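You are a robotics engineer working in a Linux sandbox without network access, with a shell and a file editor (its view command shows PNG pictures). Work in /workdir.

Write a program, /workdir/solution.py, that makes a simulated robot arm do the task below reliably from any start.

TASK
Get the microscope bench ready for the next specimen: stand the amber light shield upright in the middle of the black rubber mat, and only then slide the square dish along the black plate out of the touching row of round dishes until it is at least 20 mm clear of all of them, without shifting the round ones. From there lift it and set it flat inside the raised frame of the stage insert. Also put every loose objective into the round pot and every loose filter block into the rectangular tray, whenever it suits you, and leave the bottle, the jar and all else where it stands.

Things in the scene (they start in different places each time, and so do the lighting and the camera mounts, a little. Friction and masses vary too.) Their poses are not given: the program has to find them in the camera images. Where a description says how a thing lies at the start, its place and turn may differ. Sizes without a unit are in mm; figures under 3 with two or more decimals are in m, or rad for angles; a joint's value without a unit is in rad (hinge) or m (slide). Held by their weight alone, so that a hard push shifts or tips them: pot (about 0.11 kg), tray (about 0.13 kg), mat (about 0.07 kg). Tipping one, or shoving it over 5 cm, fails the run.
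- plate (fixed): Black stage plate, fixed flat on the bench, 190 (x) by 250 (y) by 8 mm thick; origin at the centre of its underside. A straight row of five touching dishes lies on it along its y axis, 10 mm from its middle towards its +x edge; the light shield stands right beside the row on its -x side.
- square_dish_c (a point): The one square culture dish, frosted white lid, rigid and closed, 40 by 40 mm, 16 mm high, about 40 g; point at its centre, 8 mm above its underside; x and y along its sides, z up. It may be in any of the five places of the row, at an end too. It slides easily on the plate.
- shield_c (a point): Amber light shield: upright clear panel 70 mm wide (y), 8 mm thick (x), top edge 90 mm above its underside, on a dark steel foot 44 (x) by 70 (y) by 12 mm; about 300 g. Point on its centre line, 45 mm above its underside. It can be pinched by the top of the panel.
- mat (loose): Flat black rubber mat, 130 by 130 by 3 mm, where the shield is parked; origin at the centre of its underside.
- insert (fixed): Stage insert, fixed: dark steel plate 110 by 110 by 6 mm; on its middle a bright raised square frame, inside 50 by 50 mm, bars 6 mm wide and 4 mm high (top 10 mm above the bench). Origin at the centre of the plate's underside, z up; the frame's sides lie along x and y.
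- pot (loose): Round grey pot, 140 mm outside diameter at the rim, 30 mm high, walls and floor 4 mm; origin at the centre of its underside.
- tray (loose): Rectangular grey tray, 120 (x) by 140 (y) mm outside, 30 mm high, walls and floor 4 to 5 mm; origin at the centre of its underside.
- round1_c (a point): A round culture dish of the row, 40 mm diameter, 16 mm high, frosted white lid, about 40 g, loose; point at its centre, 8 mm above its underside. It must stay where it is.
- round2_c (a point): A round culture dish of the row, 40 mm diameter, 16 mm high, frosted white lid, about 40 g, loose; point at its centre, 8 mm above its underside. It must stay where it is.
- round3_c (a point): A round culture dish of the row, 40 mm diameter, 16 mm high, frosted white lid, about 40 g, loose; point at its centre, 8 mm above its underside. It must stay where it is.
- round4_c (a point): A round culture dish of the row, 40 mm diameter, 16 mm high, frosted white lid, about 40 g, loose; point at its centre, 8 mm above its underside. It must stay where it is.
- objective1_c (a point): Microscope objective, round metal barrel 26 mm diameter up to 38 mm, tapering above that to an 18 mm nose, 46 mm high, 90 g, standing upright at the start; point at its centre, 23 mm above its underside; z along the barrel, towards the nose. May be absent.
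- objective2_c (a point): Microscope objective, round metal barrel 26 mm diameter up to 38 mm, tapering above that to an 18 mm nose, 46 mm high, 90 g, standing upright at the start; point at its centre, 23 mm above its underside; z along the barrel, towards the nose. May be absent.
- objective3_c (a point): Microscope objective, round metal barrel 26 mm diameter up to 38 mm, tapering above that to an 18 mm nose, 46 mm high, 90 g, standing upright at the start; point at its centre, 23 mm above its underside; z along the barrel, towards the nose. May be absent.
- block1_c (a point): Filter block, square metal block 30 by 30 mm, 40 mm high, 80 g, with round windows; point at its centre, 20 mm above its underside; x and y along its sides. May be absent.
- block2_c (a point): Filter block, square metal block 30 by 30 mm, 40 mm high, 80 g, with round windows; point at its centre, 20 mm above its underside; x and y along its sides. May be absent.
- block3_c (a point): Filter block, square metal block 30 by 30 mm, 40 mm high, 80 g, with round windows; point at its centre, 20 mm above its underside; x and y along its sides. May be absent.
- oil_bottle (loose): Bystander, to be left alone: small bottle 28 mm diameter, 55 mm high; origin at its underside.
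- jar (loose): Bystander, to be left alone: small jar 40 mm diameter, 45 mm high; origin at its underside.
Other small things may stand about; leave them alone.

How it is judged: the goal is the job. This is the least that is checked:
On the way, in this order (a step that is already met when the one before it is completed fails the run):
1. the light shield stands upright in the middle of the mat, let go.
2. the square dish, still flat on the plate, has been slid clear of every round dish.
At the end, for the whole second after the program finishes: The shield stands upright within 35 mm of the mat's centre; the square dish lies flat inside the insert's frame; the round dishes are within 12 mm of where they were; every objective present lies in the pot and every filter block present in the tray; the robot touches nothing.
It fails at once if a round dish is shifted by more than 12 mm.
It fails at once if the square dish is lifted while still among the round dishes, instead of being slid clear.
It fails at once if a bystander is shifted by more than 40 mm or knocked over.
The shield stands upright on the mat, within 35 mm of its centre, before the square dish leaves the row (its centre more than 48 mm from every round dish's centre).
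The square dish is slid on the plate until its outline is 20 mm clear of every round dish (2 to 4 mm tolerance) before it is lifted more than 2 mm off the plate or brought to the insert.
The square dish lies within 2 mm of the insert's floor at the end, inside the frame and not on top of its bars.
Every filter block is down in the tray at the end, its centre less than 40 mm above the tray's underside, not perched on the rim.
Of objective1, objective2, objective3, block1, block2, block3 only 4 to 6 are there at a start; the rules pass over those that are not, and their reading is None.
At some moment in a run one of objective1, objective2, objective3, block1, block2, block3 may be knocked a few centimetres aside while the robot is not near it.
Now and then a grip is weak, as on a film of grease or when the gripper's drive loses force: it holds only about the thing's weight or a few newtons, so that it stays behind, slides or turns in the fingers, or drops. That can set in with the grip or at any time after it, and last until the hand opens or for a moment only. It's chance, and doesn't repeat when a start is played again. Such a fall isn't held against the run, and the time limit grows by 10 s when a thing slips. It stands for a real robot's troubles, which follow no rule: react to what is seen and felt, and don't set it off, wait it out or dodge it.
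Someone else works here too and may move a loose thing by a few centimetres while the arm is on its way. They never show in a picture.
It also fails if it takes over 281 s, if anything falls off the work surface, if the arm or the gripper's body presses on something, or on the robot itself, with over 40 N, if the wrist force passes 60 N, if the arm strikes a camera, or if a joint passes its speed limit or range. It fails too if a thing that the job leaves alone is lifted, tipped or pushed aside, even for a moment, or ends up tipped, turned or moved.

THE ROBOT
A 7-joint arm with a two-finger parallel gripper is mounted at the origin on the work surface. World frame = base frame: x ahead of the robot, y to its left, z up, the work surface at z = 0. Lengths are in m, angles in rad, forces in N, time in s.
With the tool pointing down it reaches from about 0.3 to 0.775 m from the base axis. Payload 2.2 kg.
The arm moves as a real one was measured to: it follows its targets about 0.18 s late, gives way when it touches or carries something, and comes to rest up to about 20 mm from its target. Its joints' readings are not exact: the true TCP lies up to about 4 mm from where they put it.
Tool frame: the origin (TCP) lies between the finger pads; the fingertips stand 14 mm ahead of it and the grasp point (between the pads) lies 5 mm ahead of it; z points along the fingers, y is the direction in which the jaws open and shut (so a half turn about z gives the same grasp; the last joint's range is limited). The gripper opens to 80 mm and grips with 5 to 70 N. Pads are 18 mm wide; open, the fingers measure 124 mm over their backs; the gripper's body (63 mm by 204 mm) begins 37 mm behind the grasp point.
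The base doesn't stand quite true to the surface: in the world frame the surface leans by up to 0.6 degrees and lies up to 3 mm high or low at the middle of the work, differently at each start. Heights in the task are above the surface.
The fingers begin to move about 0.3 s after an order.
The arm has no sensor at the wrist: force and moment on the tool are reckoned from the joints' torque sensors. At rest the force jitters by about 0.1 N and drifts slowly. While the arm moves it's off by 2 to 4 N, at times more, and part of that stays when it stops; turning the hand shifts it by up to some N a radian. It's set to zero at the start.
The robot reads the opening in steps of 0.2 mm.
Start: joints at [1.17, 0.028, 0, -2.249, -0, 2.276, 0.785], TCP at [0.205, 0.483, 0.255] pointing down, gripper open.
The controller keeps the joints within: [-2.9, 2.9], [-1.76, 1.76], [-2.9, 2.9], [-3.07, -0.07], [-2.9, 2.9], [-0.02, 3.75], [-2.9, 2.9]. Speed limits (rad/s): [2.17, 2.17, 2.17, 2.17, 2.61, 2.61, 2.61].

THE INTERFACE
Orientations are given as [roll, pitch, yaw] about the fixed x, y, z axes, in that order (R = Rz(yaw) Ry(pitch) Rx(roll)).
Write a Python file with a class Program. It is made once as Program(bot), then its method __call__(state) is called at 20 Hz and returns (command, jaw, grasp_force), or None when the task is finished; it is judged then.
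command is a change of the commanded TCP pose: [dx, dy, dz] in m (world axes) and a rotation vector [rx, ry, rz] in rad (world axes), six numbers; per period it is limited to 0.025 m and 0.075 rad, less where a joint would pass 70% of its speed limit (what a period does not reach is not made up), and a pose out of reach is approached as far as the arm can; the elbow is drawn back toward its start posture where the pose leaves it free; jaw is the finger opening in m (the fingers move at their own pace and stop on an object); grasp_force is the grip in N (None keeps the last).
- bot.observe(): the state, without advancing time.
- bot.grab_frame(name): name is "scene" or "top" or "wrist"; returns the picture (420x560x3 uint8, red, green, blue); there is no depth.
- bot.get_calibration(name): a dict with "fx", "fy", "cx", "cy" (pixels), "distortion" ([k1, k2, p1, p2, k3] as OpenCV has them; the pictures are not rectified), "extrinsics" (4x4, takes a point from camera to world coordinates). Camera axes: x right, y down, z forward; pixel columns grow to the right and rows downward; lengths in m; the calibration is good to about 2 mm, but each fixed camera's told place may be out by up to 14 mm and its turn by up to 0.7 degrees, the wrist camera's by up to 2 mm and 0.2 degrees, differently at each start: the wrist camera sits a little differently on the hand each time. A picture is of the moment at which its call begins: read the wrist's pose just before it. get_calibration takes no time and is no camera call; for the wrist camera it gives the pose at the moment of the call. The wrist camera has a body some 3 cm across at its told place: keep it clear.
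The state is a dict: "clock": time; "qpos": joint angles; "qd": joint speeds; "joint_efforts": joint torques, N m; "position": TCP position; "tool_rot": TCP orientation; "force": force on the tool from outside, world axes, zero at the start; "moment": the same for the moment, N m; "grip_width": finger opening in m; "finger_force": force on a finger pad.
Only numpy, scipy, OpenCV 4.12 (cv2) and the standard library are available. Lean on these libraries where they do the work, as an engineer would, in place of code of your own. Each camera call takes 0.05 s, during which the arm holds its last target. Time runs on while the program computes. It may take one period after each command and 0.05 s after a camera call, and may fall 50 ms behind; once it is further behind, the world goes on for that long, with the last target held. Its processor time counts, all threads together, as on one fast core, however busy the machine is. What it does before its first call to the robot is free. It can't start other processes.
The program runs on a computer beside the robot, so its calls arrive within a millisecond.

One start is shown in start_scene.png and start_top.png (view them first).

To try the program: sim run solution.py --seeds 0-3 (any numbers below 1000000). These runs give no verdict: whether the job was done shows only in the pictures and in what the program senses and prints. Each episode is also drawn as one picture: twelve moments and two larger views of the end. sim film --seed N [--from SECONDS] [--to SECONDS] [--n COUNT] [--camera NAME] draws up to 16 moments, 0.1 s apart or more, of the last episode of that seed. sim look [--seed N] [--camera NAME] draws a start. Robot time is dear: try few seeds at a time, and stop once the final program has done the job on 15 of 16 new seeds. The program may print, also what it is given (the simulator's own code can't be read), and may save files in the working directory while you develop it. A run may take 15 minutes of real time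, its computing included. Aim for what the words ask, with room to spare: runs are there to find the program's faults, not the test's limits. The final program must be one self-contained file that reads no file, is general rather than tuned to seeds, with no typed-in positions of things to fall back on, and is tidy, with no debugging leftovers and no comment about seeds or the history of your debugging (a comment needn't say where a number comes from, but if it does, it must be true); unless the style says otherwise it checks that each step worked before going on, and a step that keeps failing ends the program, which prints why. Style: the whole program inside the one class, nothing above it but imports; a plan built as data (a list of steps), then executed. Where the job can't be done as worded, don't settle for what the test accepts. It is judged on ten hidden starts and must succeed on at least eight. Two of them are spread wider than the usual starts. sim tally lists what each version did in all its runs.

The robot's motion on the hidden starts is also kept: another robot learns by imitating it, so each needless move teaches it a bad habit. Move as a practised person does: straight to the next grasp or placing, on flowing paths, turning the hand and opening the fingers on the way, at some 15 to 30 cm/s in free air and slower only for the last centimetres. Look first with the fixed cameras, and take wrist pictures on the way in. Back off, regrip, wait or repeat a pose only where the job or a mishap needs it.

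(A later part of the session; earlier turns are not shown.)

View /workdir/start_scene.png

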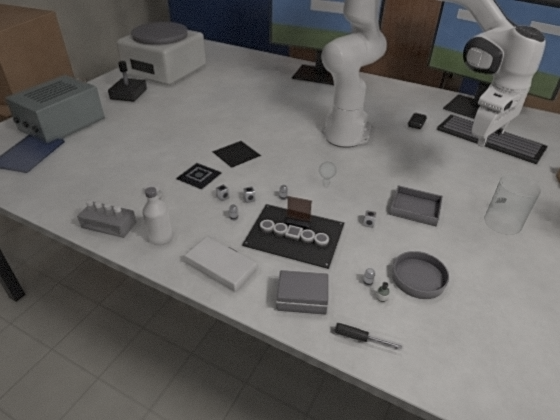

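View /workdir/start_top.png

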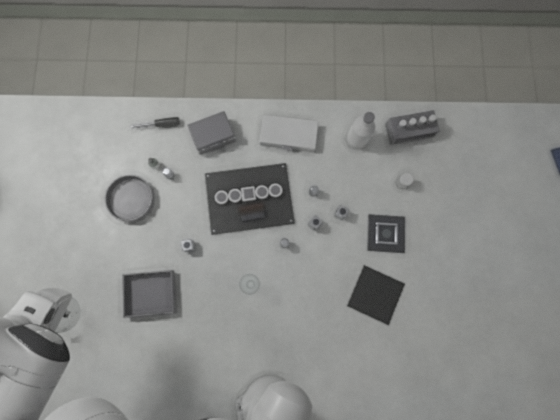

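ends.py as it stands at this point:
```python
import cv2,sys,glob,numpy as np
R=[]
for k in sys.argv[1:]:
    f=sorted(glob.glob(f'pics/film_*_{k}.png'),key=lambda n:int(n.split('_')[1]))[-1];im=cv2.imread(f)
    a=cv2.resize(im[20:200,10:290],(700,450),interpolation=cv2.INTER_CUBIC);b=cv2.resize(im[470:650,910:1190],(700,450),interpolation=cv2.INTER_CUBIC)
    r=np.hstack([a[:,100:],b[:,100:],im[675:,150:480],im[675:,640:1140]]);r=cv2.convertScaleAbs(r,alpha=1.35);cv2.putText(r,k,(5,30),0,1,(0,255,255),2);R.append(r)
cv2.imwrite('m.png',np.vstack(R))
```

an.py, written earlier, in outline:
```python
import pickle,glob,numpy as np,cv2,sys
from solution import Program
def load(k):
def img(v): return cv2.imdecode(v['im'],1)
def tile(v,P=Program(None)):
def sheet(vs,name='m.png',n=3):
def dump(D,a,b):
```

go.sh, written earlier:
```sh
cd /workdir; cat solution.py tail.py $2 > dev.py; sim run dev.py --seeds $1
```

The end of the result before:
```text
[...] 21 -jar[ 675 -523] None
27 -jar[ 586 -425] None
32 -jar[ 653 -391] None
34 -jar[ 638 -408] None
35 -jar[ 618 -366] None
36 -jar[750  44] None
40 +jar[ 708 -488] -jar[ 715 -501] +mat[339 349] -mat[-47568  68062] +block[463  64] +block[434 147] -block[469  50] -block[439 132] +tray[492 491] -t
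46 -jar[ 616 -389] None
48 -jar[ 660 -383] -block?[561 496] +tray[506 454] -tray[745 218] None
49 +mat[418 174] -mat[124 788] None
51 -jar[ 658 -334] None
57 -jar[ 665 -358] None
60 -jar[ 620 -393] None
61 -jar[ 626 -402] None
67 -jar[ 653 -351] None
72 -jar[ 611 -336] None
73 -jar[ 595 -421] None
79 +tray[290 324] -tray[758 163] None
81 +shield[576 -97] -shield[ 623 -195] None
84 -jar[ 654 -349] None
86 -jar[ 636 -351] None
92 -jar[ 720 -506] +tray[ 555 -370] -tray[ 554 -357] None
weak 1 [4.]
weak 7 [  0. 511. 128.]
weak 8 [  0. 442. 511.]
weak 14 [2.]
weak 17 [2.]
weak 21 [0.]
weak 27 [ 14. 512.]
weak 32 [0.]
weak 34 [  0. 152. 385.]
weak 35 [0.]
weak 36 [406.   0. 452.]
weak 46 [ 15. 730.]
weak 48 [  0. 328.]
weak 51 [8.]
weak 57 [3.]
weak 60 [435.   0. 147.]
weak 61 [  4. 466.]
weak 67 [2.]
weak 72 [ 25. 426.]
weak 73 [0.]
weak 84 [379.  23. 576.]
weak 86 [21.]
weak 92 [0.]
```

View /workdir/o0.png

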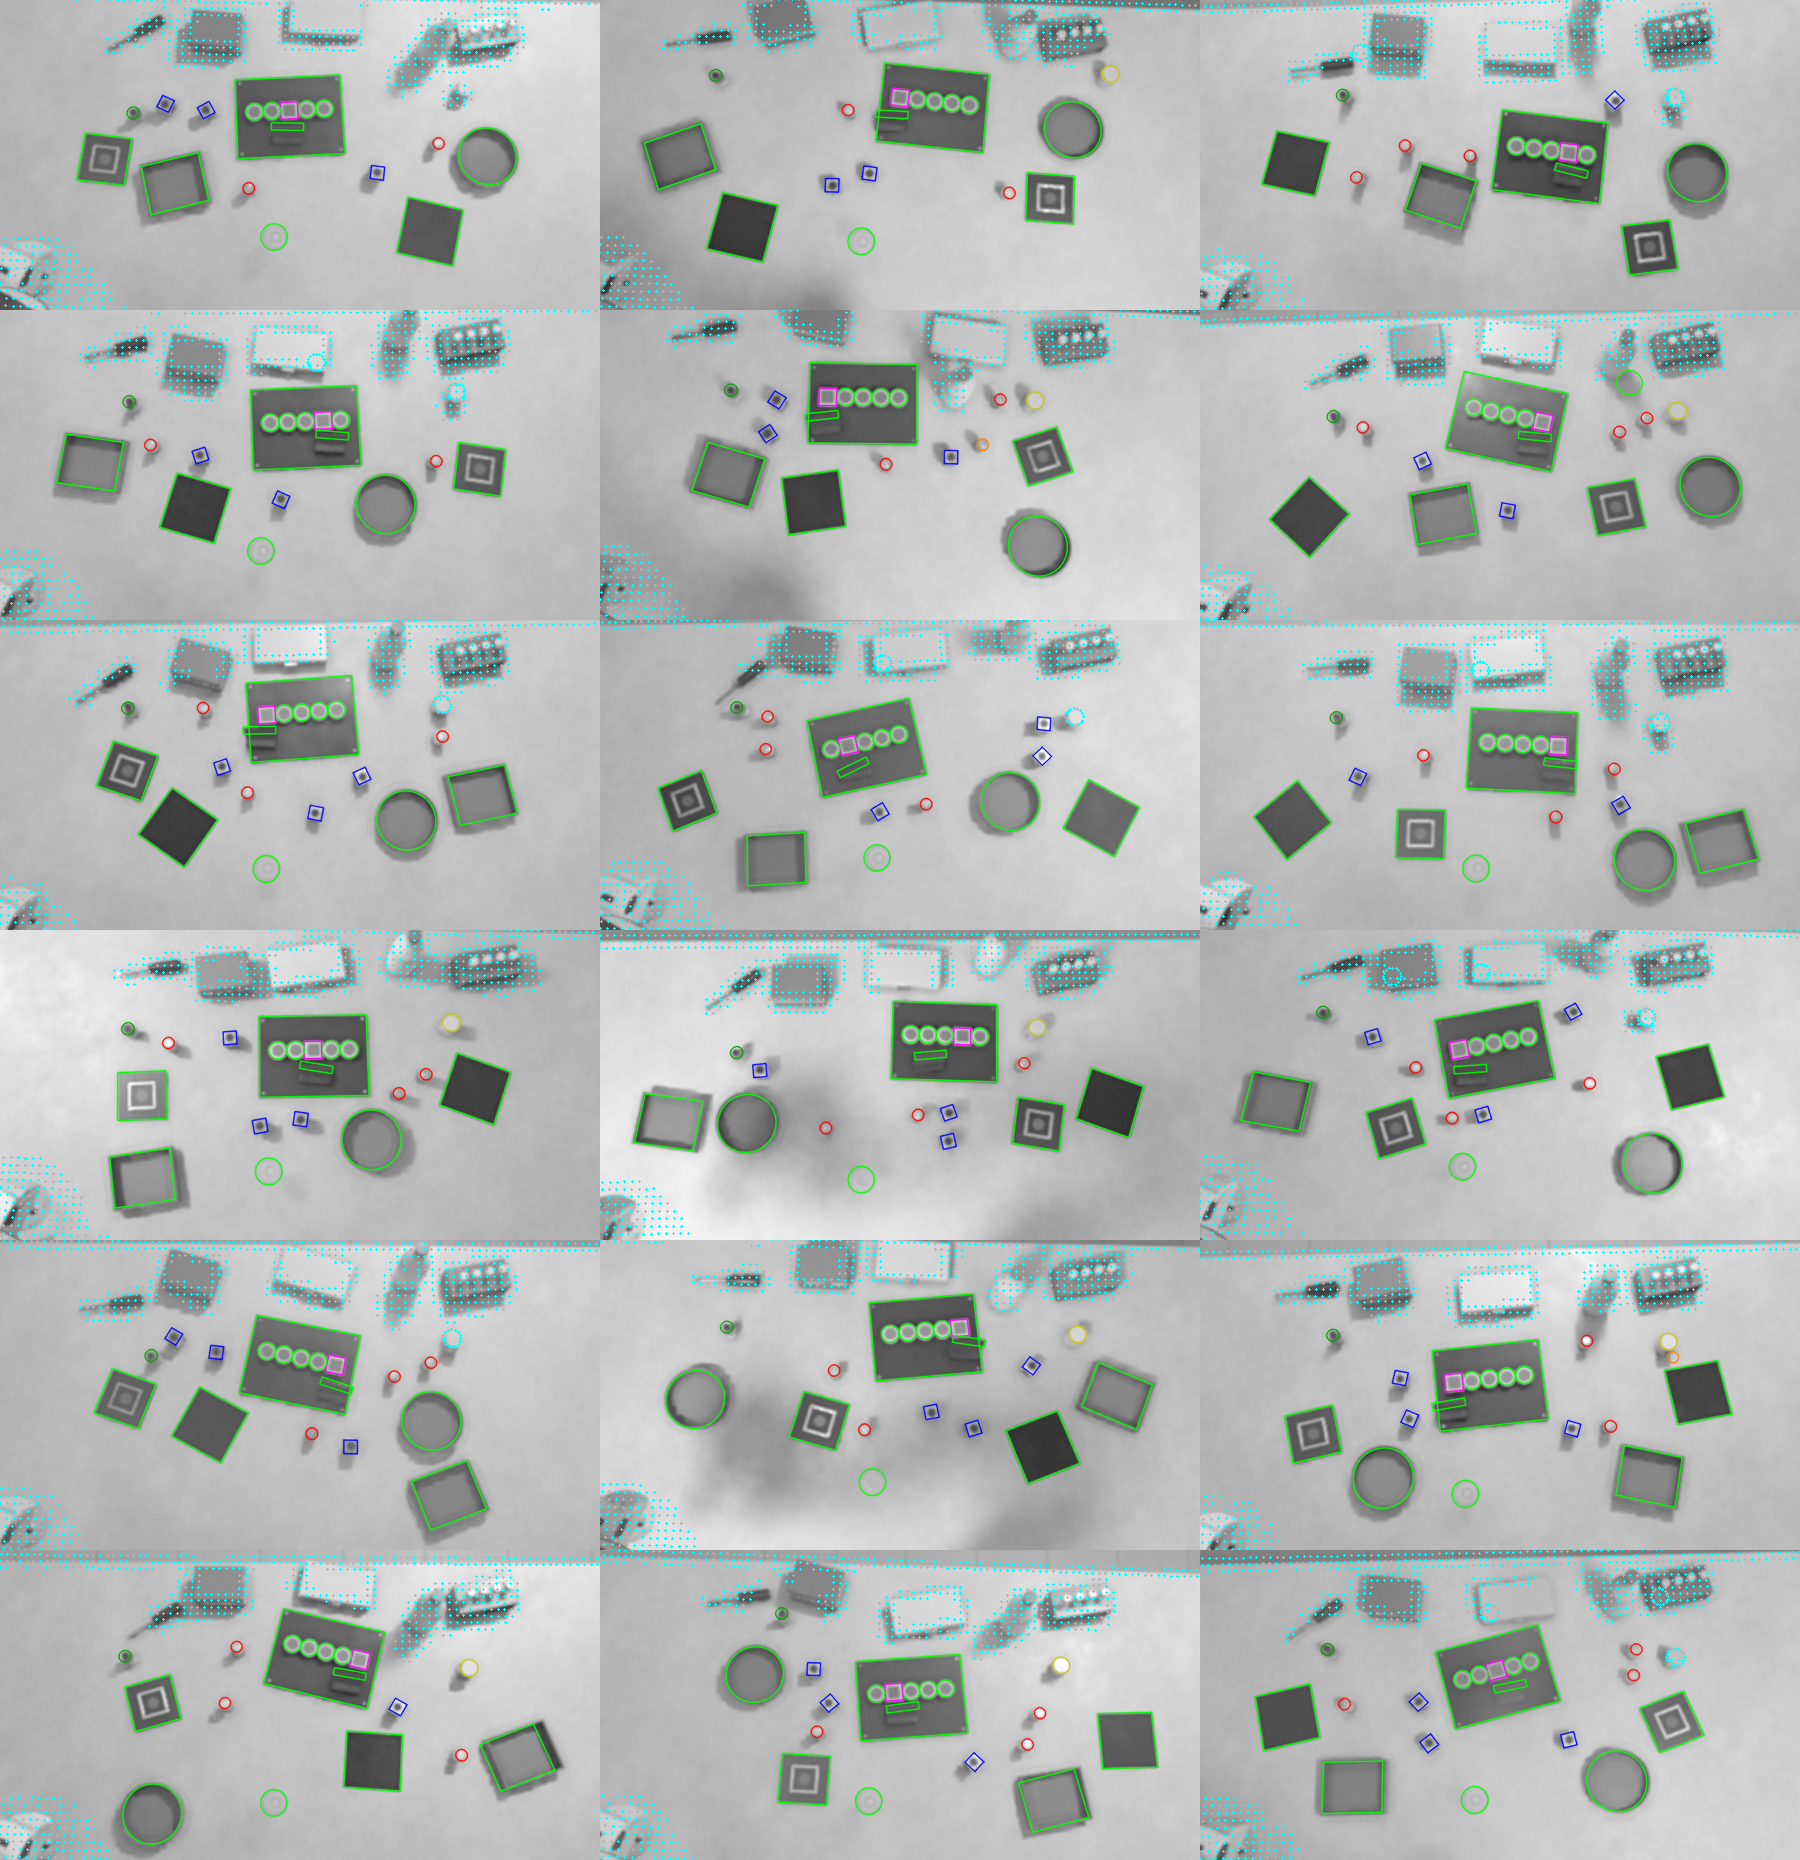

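```bash
cd /workdir && sh go.sh 109,208,240,259 | grep -v drawn; sim tally | tail -2; python3 ends.py 109 208 240 259
```

View /workdir/m.png

```text
seed 109: ran (52.15 s, 1.15 s of it while the program computed)
  peaks (forces smoothed over 0.04 s; joint_speed as a share of its limit): {'wrist_N': 5.43, 'joint_speed': 0.61}
  printed:
    0.00 survey fla bot blo blo jar obj obj
    1.22 plan shi blo blo obj obj dis
    3.22   jump block [  7.7 -19.   -0.1   6.8]
    9.97 shield grasp@5.7 [ 0.4 -0.6  0.5  0.3] room [39.5 99. ] w 7.7 grip [  0.    0.  -70.5 -90. ] rel [ 0.5  0.1 -2.   0.1] at [ 2.8 -0.3  3.4]
    17.37 block grasp@13.4 [-0.   2.   0.  -0.1] room [21. 99.] w 30.0 grip [  0.   0. -31.  -0.] rel [ 0.2  0.  -3.4  0.1] at [ 2.6 -1.1  4.6]
    25.57 block grasp@20.9 [0.2 0.6 0.5 0.1] room [87.7 99. ] w 30.0 grip [  0.    0.  -31.5  90. ] rel [-0.1  0.1 -4.3  0.1] at [-1.1 37.9  4.3]
    33.67 objective grasp@29.2 [ 0.2  0.5  1.  -0. ] room [63.5 99. ] w 25.2 grip [  0.   0. -32.  90.] rel [0.4 0.4 1.  0.1] at [-18.   27.6   4. ]
    40.02 objective grasp@36.4 [ 0.2 -0.1  0.5  0.1] room [62.5 99. ] w 25.2 grip [  0.    0.  -31.5  90. ] rel [ 0.1 -0.3 -0.5 -0.1] at [ 14.3 -28.7   4.3]
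    45.62   slide min [-54.6   0.   -0.6] max [1.2 6.2 0.1]
    49.52 dish grasp@44.2 [ 0.2 -0.1  1.   0. ] room [25.6 13.1] w 39.7 grip [ -2.5   0.  -20.9  90. ] rel [ 1.1 -0.7  1.1 -0.1] at [-0.3  0.   6.1]
    In place: dish, shield, block, block, objective, objective
    50.17 END #26061 ['dish', 'shield', 'block', 'block', 'objective', 'objective'] reg [  7.7 -19.    3.4   2.4   1.2  -4.5   0.3  -1.6] cpu max 0.342
seed 208: ran (67.04 s, 1.34 s of it while the program computed)
  peaks (forces smoothed over 0.04 s; joint_speed as a share of its limit): {'wrist_N': 20.2, 'joint_speed': 0.53}; upsets: ['objective1 knocked at 36.9 s']
  printed:
    0.00 survey bot blo blo blo jar obj obj obj?
    1.19 plan shi blo blo blo obj obj obj dis
    8.24 shield grasp@5.3 [ 0.4 -0.2  0.7  0.2] room [40.2 99. ] w 7.7 grip [  0.    0.  -70.7 -90. ] rel [-0.3 -2.4  8.  -0.1] at [ 1.2 -3.4  3.2]
    16.50 block grasp@11.8 [0.4 1.3 0.5 0.2] room [17.  17.8] w 29.7 grip [  0.    0.  -31.5  -0. ] rel [1.2 0.4 0.1 0.1] at [ 0.3 -0.2  3. ]
    23.30 block grasp@19.2 [ 0.2  0.3  1.3 -0.1] room [10.8 99. ] w 29.7 grip [  0.    0.  -32.3  90. ] rel [ 1.8 -0.1 -0.2 -0.1] at [ 2.7 39.6  4. ]
    28.85 block grasp@25.7 [-0.   0.7  0.9 -0.1] room [13.3 99. ] w 29.7 grip [  0.    0.  -31.9   0. ] rel [0.9 0.7 0.5 0.1] at [  2.  -39.6   4.3]
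    36.05 objective grasp@32.0 [ 0.1  0.3  0.3 -0.1] room [63.1 78.6] w 25.2 grip [  0.    0.  -31.3 -90. ] rel [ 0.3 -0.4  0.2 -0. ] at [ 1.2 32.3  3.7]
    Setback at 43.0 s, objective to pot: it met something on the way down
    43.98   jump pot [-32.6 -26.5   0.1   0. ]
    46.33 objective grasp@39.9 [0.3 0.1 1.1 0.1] room [16.8 -6.3] w 25.2 grip [  0.    0.  -32.1 -90. ] rel [ 0.4 -0.5  0.3 -0. ] at [17.8 27.1  3.7]
    53.62 objective grasp@49.5 [-0.2 -0.4  0.6  0.1] room [34.8 17.3] w 25.2 grip [  0.    0.  -31.6 -90. ] rel [ 0.3 -0.5  0.6 -0. ] at [  0.9 -31.8   3.8]
    59.83   slide min [-53.   -0.2  -0.1] max [1.5 5.6 0.2]
    64.17 dish grasp@58.4 [-0.2  0.8  0.9 -0.3] room [25.5 12.7] w 39.7 grip [ -0.4   0.  -21.4 -90. ] rel [ 1.  -0.3  0.8 -0.1] at [ 1.8 -1.2  6.4]
    In place: dish, shield, block, block, block, objective, objective, objective
    65.03 END #26059 ['dish', 'shield', 'block', 'block', 'block', 'objective', 'objective', 'objective'] reg [ 1.1 -9.8 -0.9  1.2 -4.7  4.6  0.4 -0.7] cpu max 0.362
seed 240: ran (69.68 s, 1.32 s of it while the program computed)
  peaks (forces smoothed over 0.04 s; joint_speed as a share of its limit): {'wrist_N': 7.59, 'joint_speed': 0.65}
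  printed:
    0.00 survey fla bot blo blo blo jar obj obj obj
    1.34 plan shi obj obj obj blo blo blo dis
    10.54 shield grasp@6.2 [ 0.2 -0.8 -0.3  0.3] room [37.8 99. ] w 7.7 grip [  0.    0.  -69.7 -90. ] rel [ 0.3 -0.2  0.4  0.1] at [-0.7  1.9  2.9]
    18.69 objective grasp@13.4 [ 0.2 -0.   0.9  0.1] room [16.6 99. ] w 25.2 grip [  0.    0.  -31.9 -90. ] rel [ 0.6 -0.7 -0.2  0.1] at [ 1.9 32.8  3.8]
    24.74 objective grasp@21.5 [0.1 0.4 0.5 0. ] room [25. 99.] w 25.2 grip [  0.    0.  -31.5 -90. ] rel [0.9 0.6 0.7 0. ] at [  1.8 -30.5   4. ]
    32.49 objective grasp@28.1 [ 0.2  0.9  0.3 -0. ] room [21.1 99. ] w 25.2 grip [  0.    0.  -31.3 -90. ] rel [0.9 1.  0.1 0.1] at [-30.1   0.6   4.2]
    41.04 block grasp@36.2 [0.4 0.8 0.4 0.1] room [23. 99.] w 30.0 grip [  0.    0.  -31.4  -0. ] rel [ 0.6 -0.  -0.7  0.2] at [-3.  -0.4  3.7]
    50.49 block grasp@45.4 [ 0.9  1.3 -0.2  0. ] room [99. 99.] w 30.4 grip [  0.    0.  -30.8   0. ] rel [ 1.1  0.4 -0.  -0.1] at [-1.5 39.4  5. ]
    56.94 block grasp@53.1 [ 0.2  0.1  1.1 -0.1] room [ 8.6 99. ] w 29.7 grip [  0.    0.  -32.1 -90. ] rel [ 0.2  0.2 -0.3  0.1] at [ -0.9 -42.2   4.8]
    63.84   slide min [-66.2  -1.9  -0.3] max [1.4 0.  0.2]
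    66.89 dish grasp@62.3 [0.4 0.5 1.1 0.1] room [20.9 13.8] w 39.7 grip [  0.5   0.  -21.3 -90. ] rel [ 0.6  0.1  1.2 -0.1] at [ 1.5 -1.   6.7]
    In place: dish, shield, block, block, block, objective, objective, objective
    67.64 END #26062 ['dish', 'shield', 'block', 'block', 'block', 'objective', 'objective', 'objective'] reg [10.6 -0.1 -1.7  0.1  0.9  0.2  1.6 -0.6] cpu max 0.453
seed 259: ran (61.54 s, 1.49 s of it while the program computed)
  peaks (forces smoothed over 0.04 s; joint_speed as a share of its limit): {'wrist_N': 13.18, 'joint_speed': 0.53}; upsets: ['block1 knocked at 50.1 s']
  printed:
    0.00 survey fla bot blo blo blo jar obj obj obj?
    1.48 plan shi obj blo blo obj blo obj dis
    10.18 shield grasp@5.4 [-0.   1.3  0.6  0.1] room [40. 99.] w 7.7 grip [  0.    0.  -70.6 -90. ] rel [-0.3 -0.9 -1.3  0.4] at [-0.1 -0.6  3.3]
    18.48 objective grasp@13.6 [ 0.2 -0.3  1.   0. ] room [65.8 25.5] w 25.4 grip [   0.    0.  -32. -180.] rel [ 0.5  0.2 -0.5 -0. ] at [ 16.9 -26.8   3.6]
    26.52 block grasp@21.3 [0.1 0.1 0.9 0.2] room [21.1 86.4] w 29.7 grip [  0.    0.  -31.9   0. ] rel [ 0.2 -0.1 -0.5 -0. ] at [ 0.9 40.2  4.3]
    32.77 block grasp@29.1 [ 0.4 -0.6  0.5 -0.1] room [40.4 99. ] w 29.7 grip [  0.    0.  -31.5   0. ] rel [ 1.2 -0.8  0.1 -0. ] at [  1.2 -39.1   4.5]
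    Weak grip on the objective at 35.7 s: gripping it anew
    42.08 objective grasp@35.5 [ 0.1 -0.2  0.7  0. ] room [24. 99.] w 25.2 grip [  0.    0.  -32.2 -90. ] rel [0.4 0.3 0.2 0.1] at [19.1 29.6  3.9]
    49.38 block grasp@44.6 [0.1 0.3 0.7 0.1] room [12.9 99. ] w 29.7 grip [  0.    0.  -31.7   0. ] rel [ 1.1 -0.6 -0.1 -0.1] at [ 1.4 -0.3  4.2]
    55.33   slide min [-56.6  -0.1  -0.1] max [1.1 6.2 0.1]
    58.77 dish grasp@53.9 [ 0.5 -0.4  0.2 -0. ] room [26.2 22.2] w 39.7 grip [  1.4   0.  -20.7 -90. ] rel [ 0.6 -0.4  0.3  0.1] at [ 0.9 -1.1  5.3]
    In place: dish, shield, block, block, block, objective, objective
    59.48 END #26064 ['dish', 'shield', 'block', 'block', 'block', 'objective', 'objective'] reg [ 6.3 11.8 -1.4 -3.5 -1.4 -0.8 -1.7 11.3] cpu max 0.457
4 run
version 12, dev.py: 4 runs, on seeds 109,208,240,259; peak wrist force 20 N, highest fall 0 mm, largest shift of a thing to be left alone 2 mm
The program as it stands hasn't run.
```

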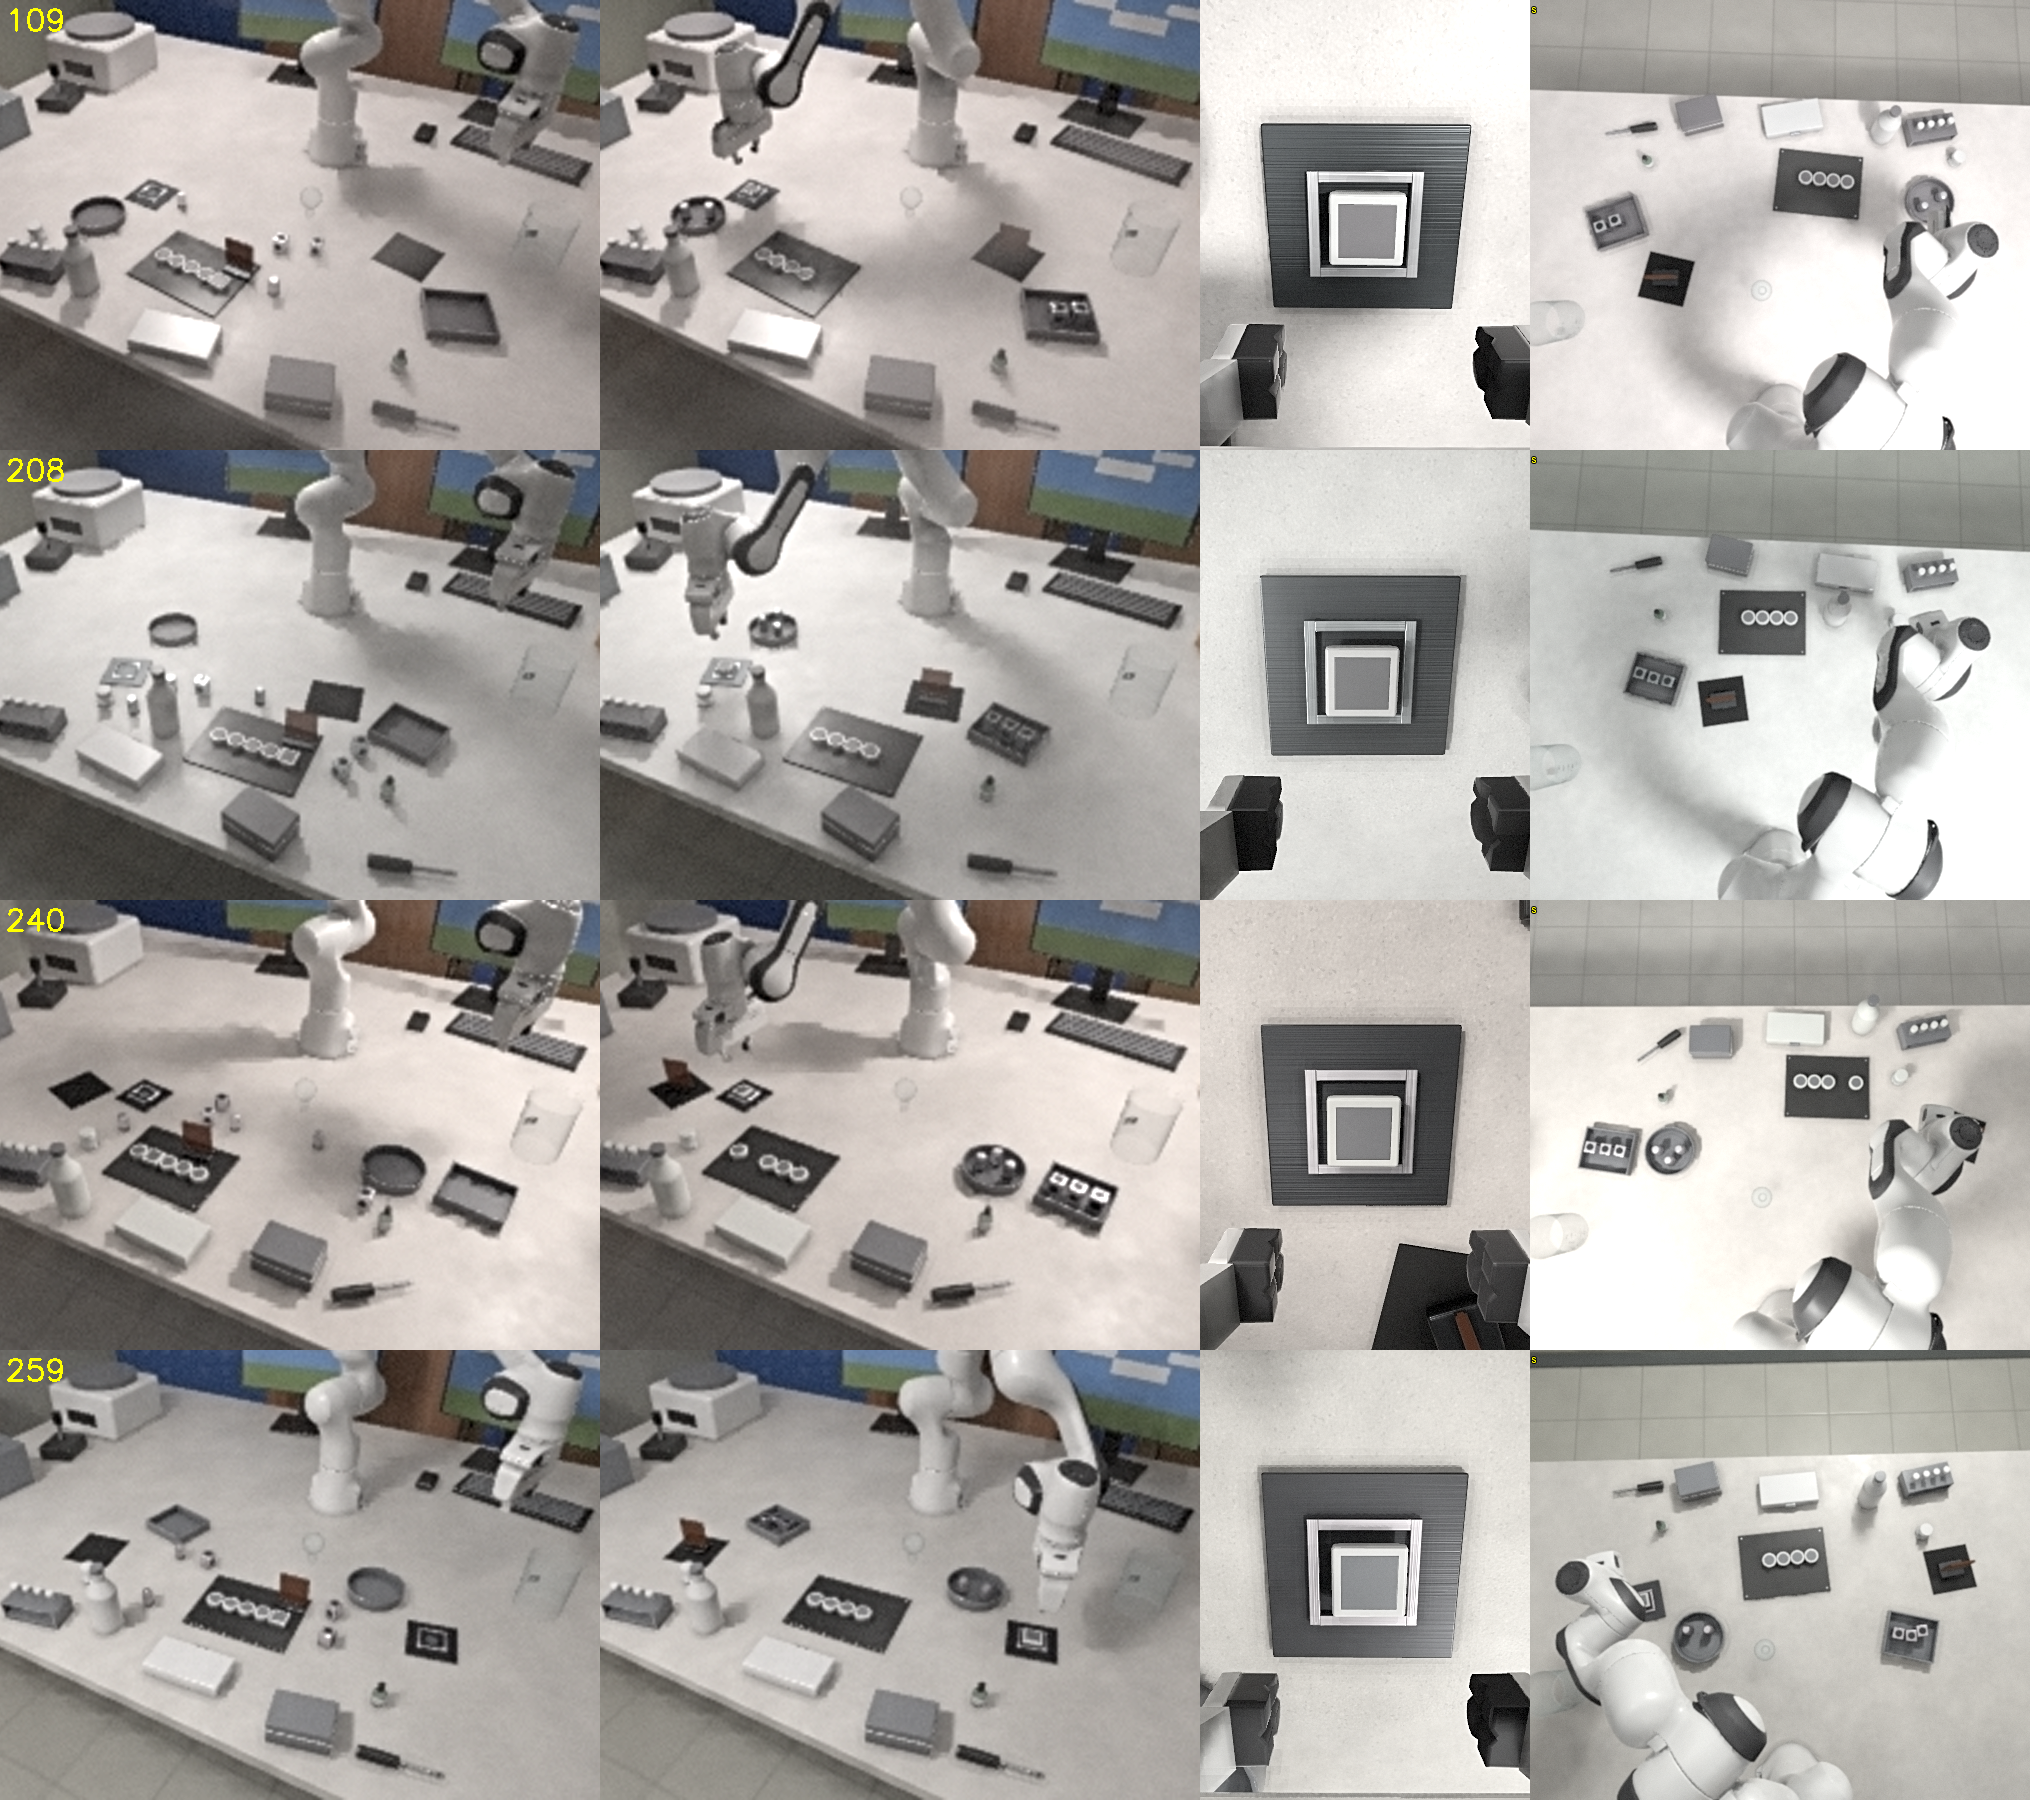

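```bash
cd /workdir && python3 -c "
from an import *
D=load(26059); fits(D,40,47); dump(D,42.5,43.4);dump(D,7.3,7.75)
sheet([v for v in D['V'] if 41<v['st']['clock']<47 and v['name']=='wrist'][:12])"
```

View /workdir/m.png

```text
41.70 z121 pot 0.39 [ 353.7 -336.4    0.8   -0. ] view 0.41 0.075 [  0.    0.  -32.1 -90. ]
42.00 z122 pot 0.67 [ 331.1 -339.9    1.2   -0. ] view 0.66 0.075 [  0.    0.  -32.1 -90. ]
42.30 z119 pot 0.68 [ 331.  -340.9   -0.1   -0. ] view 0.79 0.075 [  0.    0.  -32.1 -90. ]
42.60 z105 pot 0.75 [ 331.4 -341.    -0.4   -0. ] view 0.72 0.075 [  0.    0.  -32.1 -90. ]
43.48 z63 pot 0.00 [ 359.8 -317.8   -1.4   -0. ] view 0.48 0.075 [  0.    0.  -32.1 -90. ]
43.98 z77 pot 0.73 [ 331.8 -340.5   -0.3   -0. ] view 0.48 0.075 [  0.    0.  -32.1 -90. ]
44.27 z120 pot 0.67 [ 330.2 -341.     0.2   -0. ] view 0.66 0.075 [  0.    0.  -32.1 -90. ]
44.58 z111 pot 0.64 [ 330.1 -340.5    0.1   -0. ] view 0.59 0.075 [  0.    0.  -32.1 -90. ]
46.33 z66 objective 0.66 [ 347.9 -313.4    3.8  -30. ] view 1.00 0.02 None
42.50 plac [ 319.5 -361.8  109.1] aim [ 315.9 -368.2   95.5   60. ] e [ 1.8 -3.9  0.6 -5.1 -7.3  4.8] F [0.7 1.2 1.9] w 25.2 ff 30.0 jaw 0.0 cpu 4
42.55 plac [ 317.8 -362.9  107.3] aim [ 315.4 -368.4   90.4   60. ] e [ 1.3 -3.8 -1.1 -2.5 -4.   4.4] F [0.6 1.4 1.8] w 25.2 ff 30.0 jaw 0.0 cpu 3
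42.65 plac [ 316.  -365.7  102.2] aim [ 315.4 -368.6   76.8   60. ] e [ 0.7 -2.2 -3.3  2.8  1.7  2.6] F [1.1 0.9 2.1] w 25.2 ff 30.0 jaw 0.0 cpu 55
42.70 plac [ 315.2 -366.8   98.2] aim [ 315.4 -368.7   70.8   60. ] e [ 0.7 -1.3 -2.5  5.4  3.8  1.8] F [1.5 1.2 1.9] w 25.2 ff 30.0 jaw 0.0 cpu 2
42.75 plac [ 314.2 -367.4   93.2] aim [ 315.4 -368.7   65.8   60. ] e [ 1.2 -1.  -2.3  6.4  4.   1.3] F [2.2 0.2 1.3] w 25.2 ff 30.0 jaw 0.0 cpu 4
42.80 plac [ 313.1 -367.2   87.4] aim [ 315.4 -368.7   60.8   60. ] e [ 2.3 -1.3 -3.1  5.8  2.4  1.4] F [2.4 0.5 1. ] w 25.2 ff 30.0 jaw 0.0 cpu 1
42.85 plac [ 312.2 -366.5   81.1] aim [ 315.4 -368.7   56.2   60. ] e [ 3.2 -2.2 -3.6  4.6  0.4  1.2] F [ 2.4 -0.3  1.9] w 25.2 ff 30.0 jaw 0.0 cpu 1
42.90 plac [ 311.7 -365.6   75. ] aim [ 315.4 -368.7   52.4   60. ] e [ 3.7 -3.1 -3.6  3.4 -1.2  0.9] F [ 1.6 -1.1  2.3] w 25.2 ff 30.0 jaw 0.0 cpu 1
42.95 plac [ 312.  -365.1   69.1] aim [ 315.4 -368.7   49.1   60. ] e [ 3.5 -3.6 -2.8  3.1 -1.2  0.3] F [ 0.1 -0.3  2.5] w 25.2 ff 30.0 jaw 0.0 cpu 1
7.34 plac [413.7 165.7  87.1] aim [417.6 167.8  77.6  98.4] e [ 3.9  2.1 -2.2  0.2  4.5 -2.1] F [ 3.1 -0.1 -0.3] w 7.9 ff 20.6 jaw 0.0 cpu 2
7.39 plac [413.9 165.8  83.5] aim [417.6 167.8  76.4  98.4] e [ 3.7  2.  -0.8  1.3  2.9 -2.4] F [ 3.3  0.1 -0.1] w 7.7 ff 50.0 jaw 0.0 cpu 0
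7.44 plac [416.  165.3  83.5] aim [417.6 167.8  75.1  98.4] e [ 1.6  2.5 -2.7  0.3  6.2  0.3] F [ 2.8 -1.3  0.3] w 7.7 ff 50.0 jaw 0.0 cpu 0
7.49 rele [417.3 165.4  83.2] aim [417.6 167.8  83.2  98.4] e [0.3 2.4 0.  0.1 6.9 1. ] F [ 1.  -5.7 11.2] w 7.7 ff 50.0 jaw 22 cpu 1
7.54 rele [418.2 165.5  83.1] aim [417.6 167.8  83.2  98.4] e [-0.6  2.2  0.1 -0.1  7.8  1.4] F [ 1.3 -4.8 10.2] w 7.7 ff 50.0 jaw 22 cpu 0
7.59 rele [418.5 165.6  83.2] aim [417.6 167.8  83.2  98.4] e [-0.9  2.1  0.1 -0.2  7.9  1.5] F [-1.5 -5.9 12. ] w 7.7 ff 50.1 jaw 22 cpu 1
7.64 rele [418.2 165.6  83.2] aim [417.6 167.8  83.2  98.4] e [-0.6  2.2  0.   0.8  5.3  1.4] F [ 2.3 -3.   6. ] w 7.7 ff 50.0 jaw 22 cpu 0
7.69 rele [418.2 165.9  83.4] aim [417.6 167.8  83.2  98.4] e [-0.6  1.9 -0.1  1.3  3.5  0.9] F [ 3.7 -2.1  1.6] w 7.7 ff 50.0 jaw 22 cpu 0
7.74 rele [418.1 166.3  83.4] aim [417.6 167.8  83.2  98.4] e [-0.5  1.4 -0.2  1.4  2.5 -0. ] F [ 3.7 -1.4  0.3] w 7.7 ff 50.0 jaw 22 cpu 0
```

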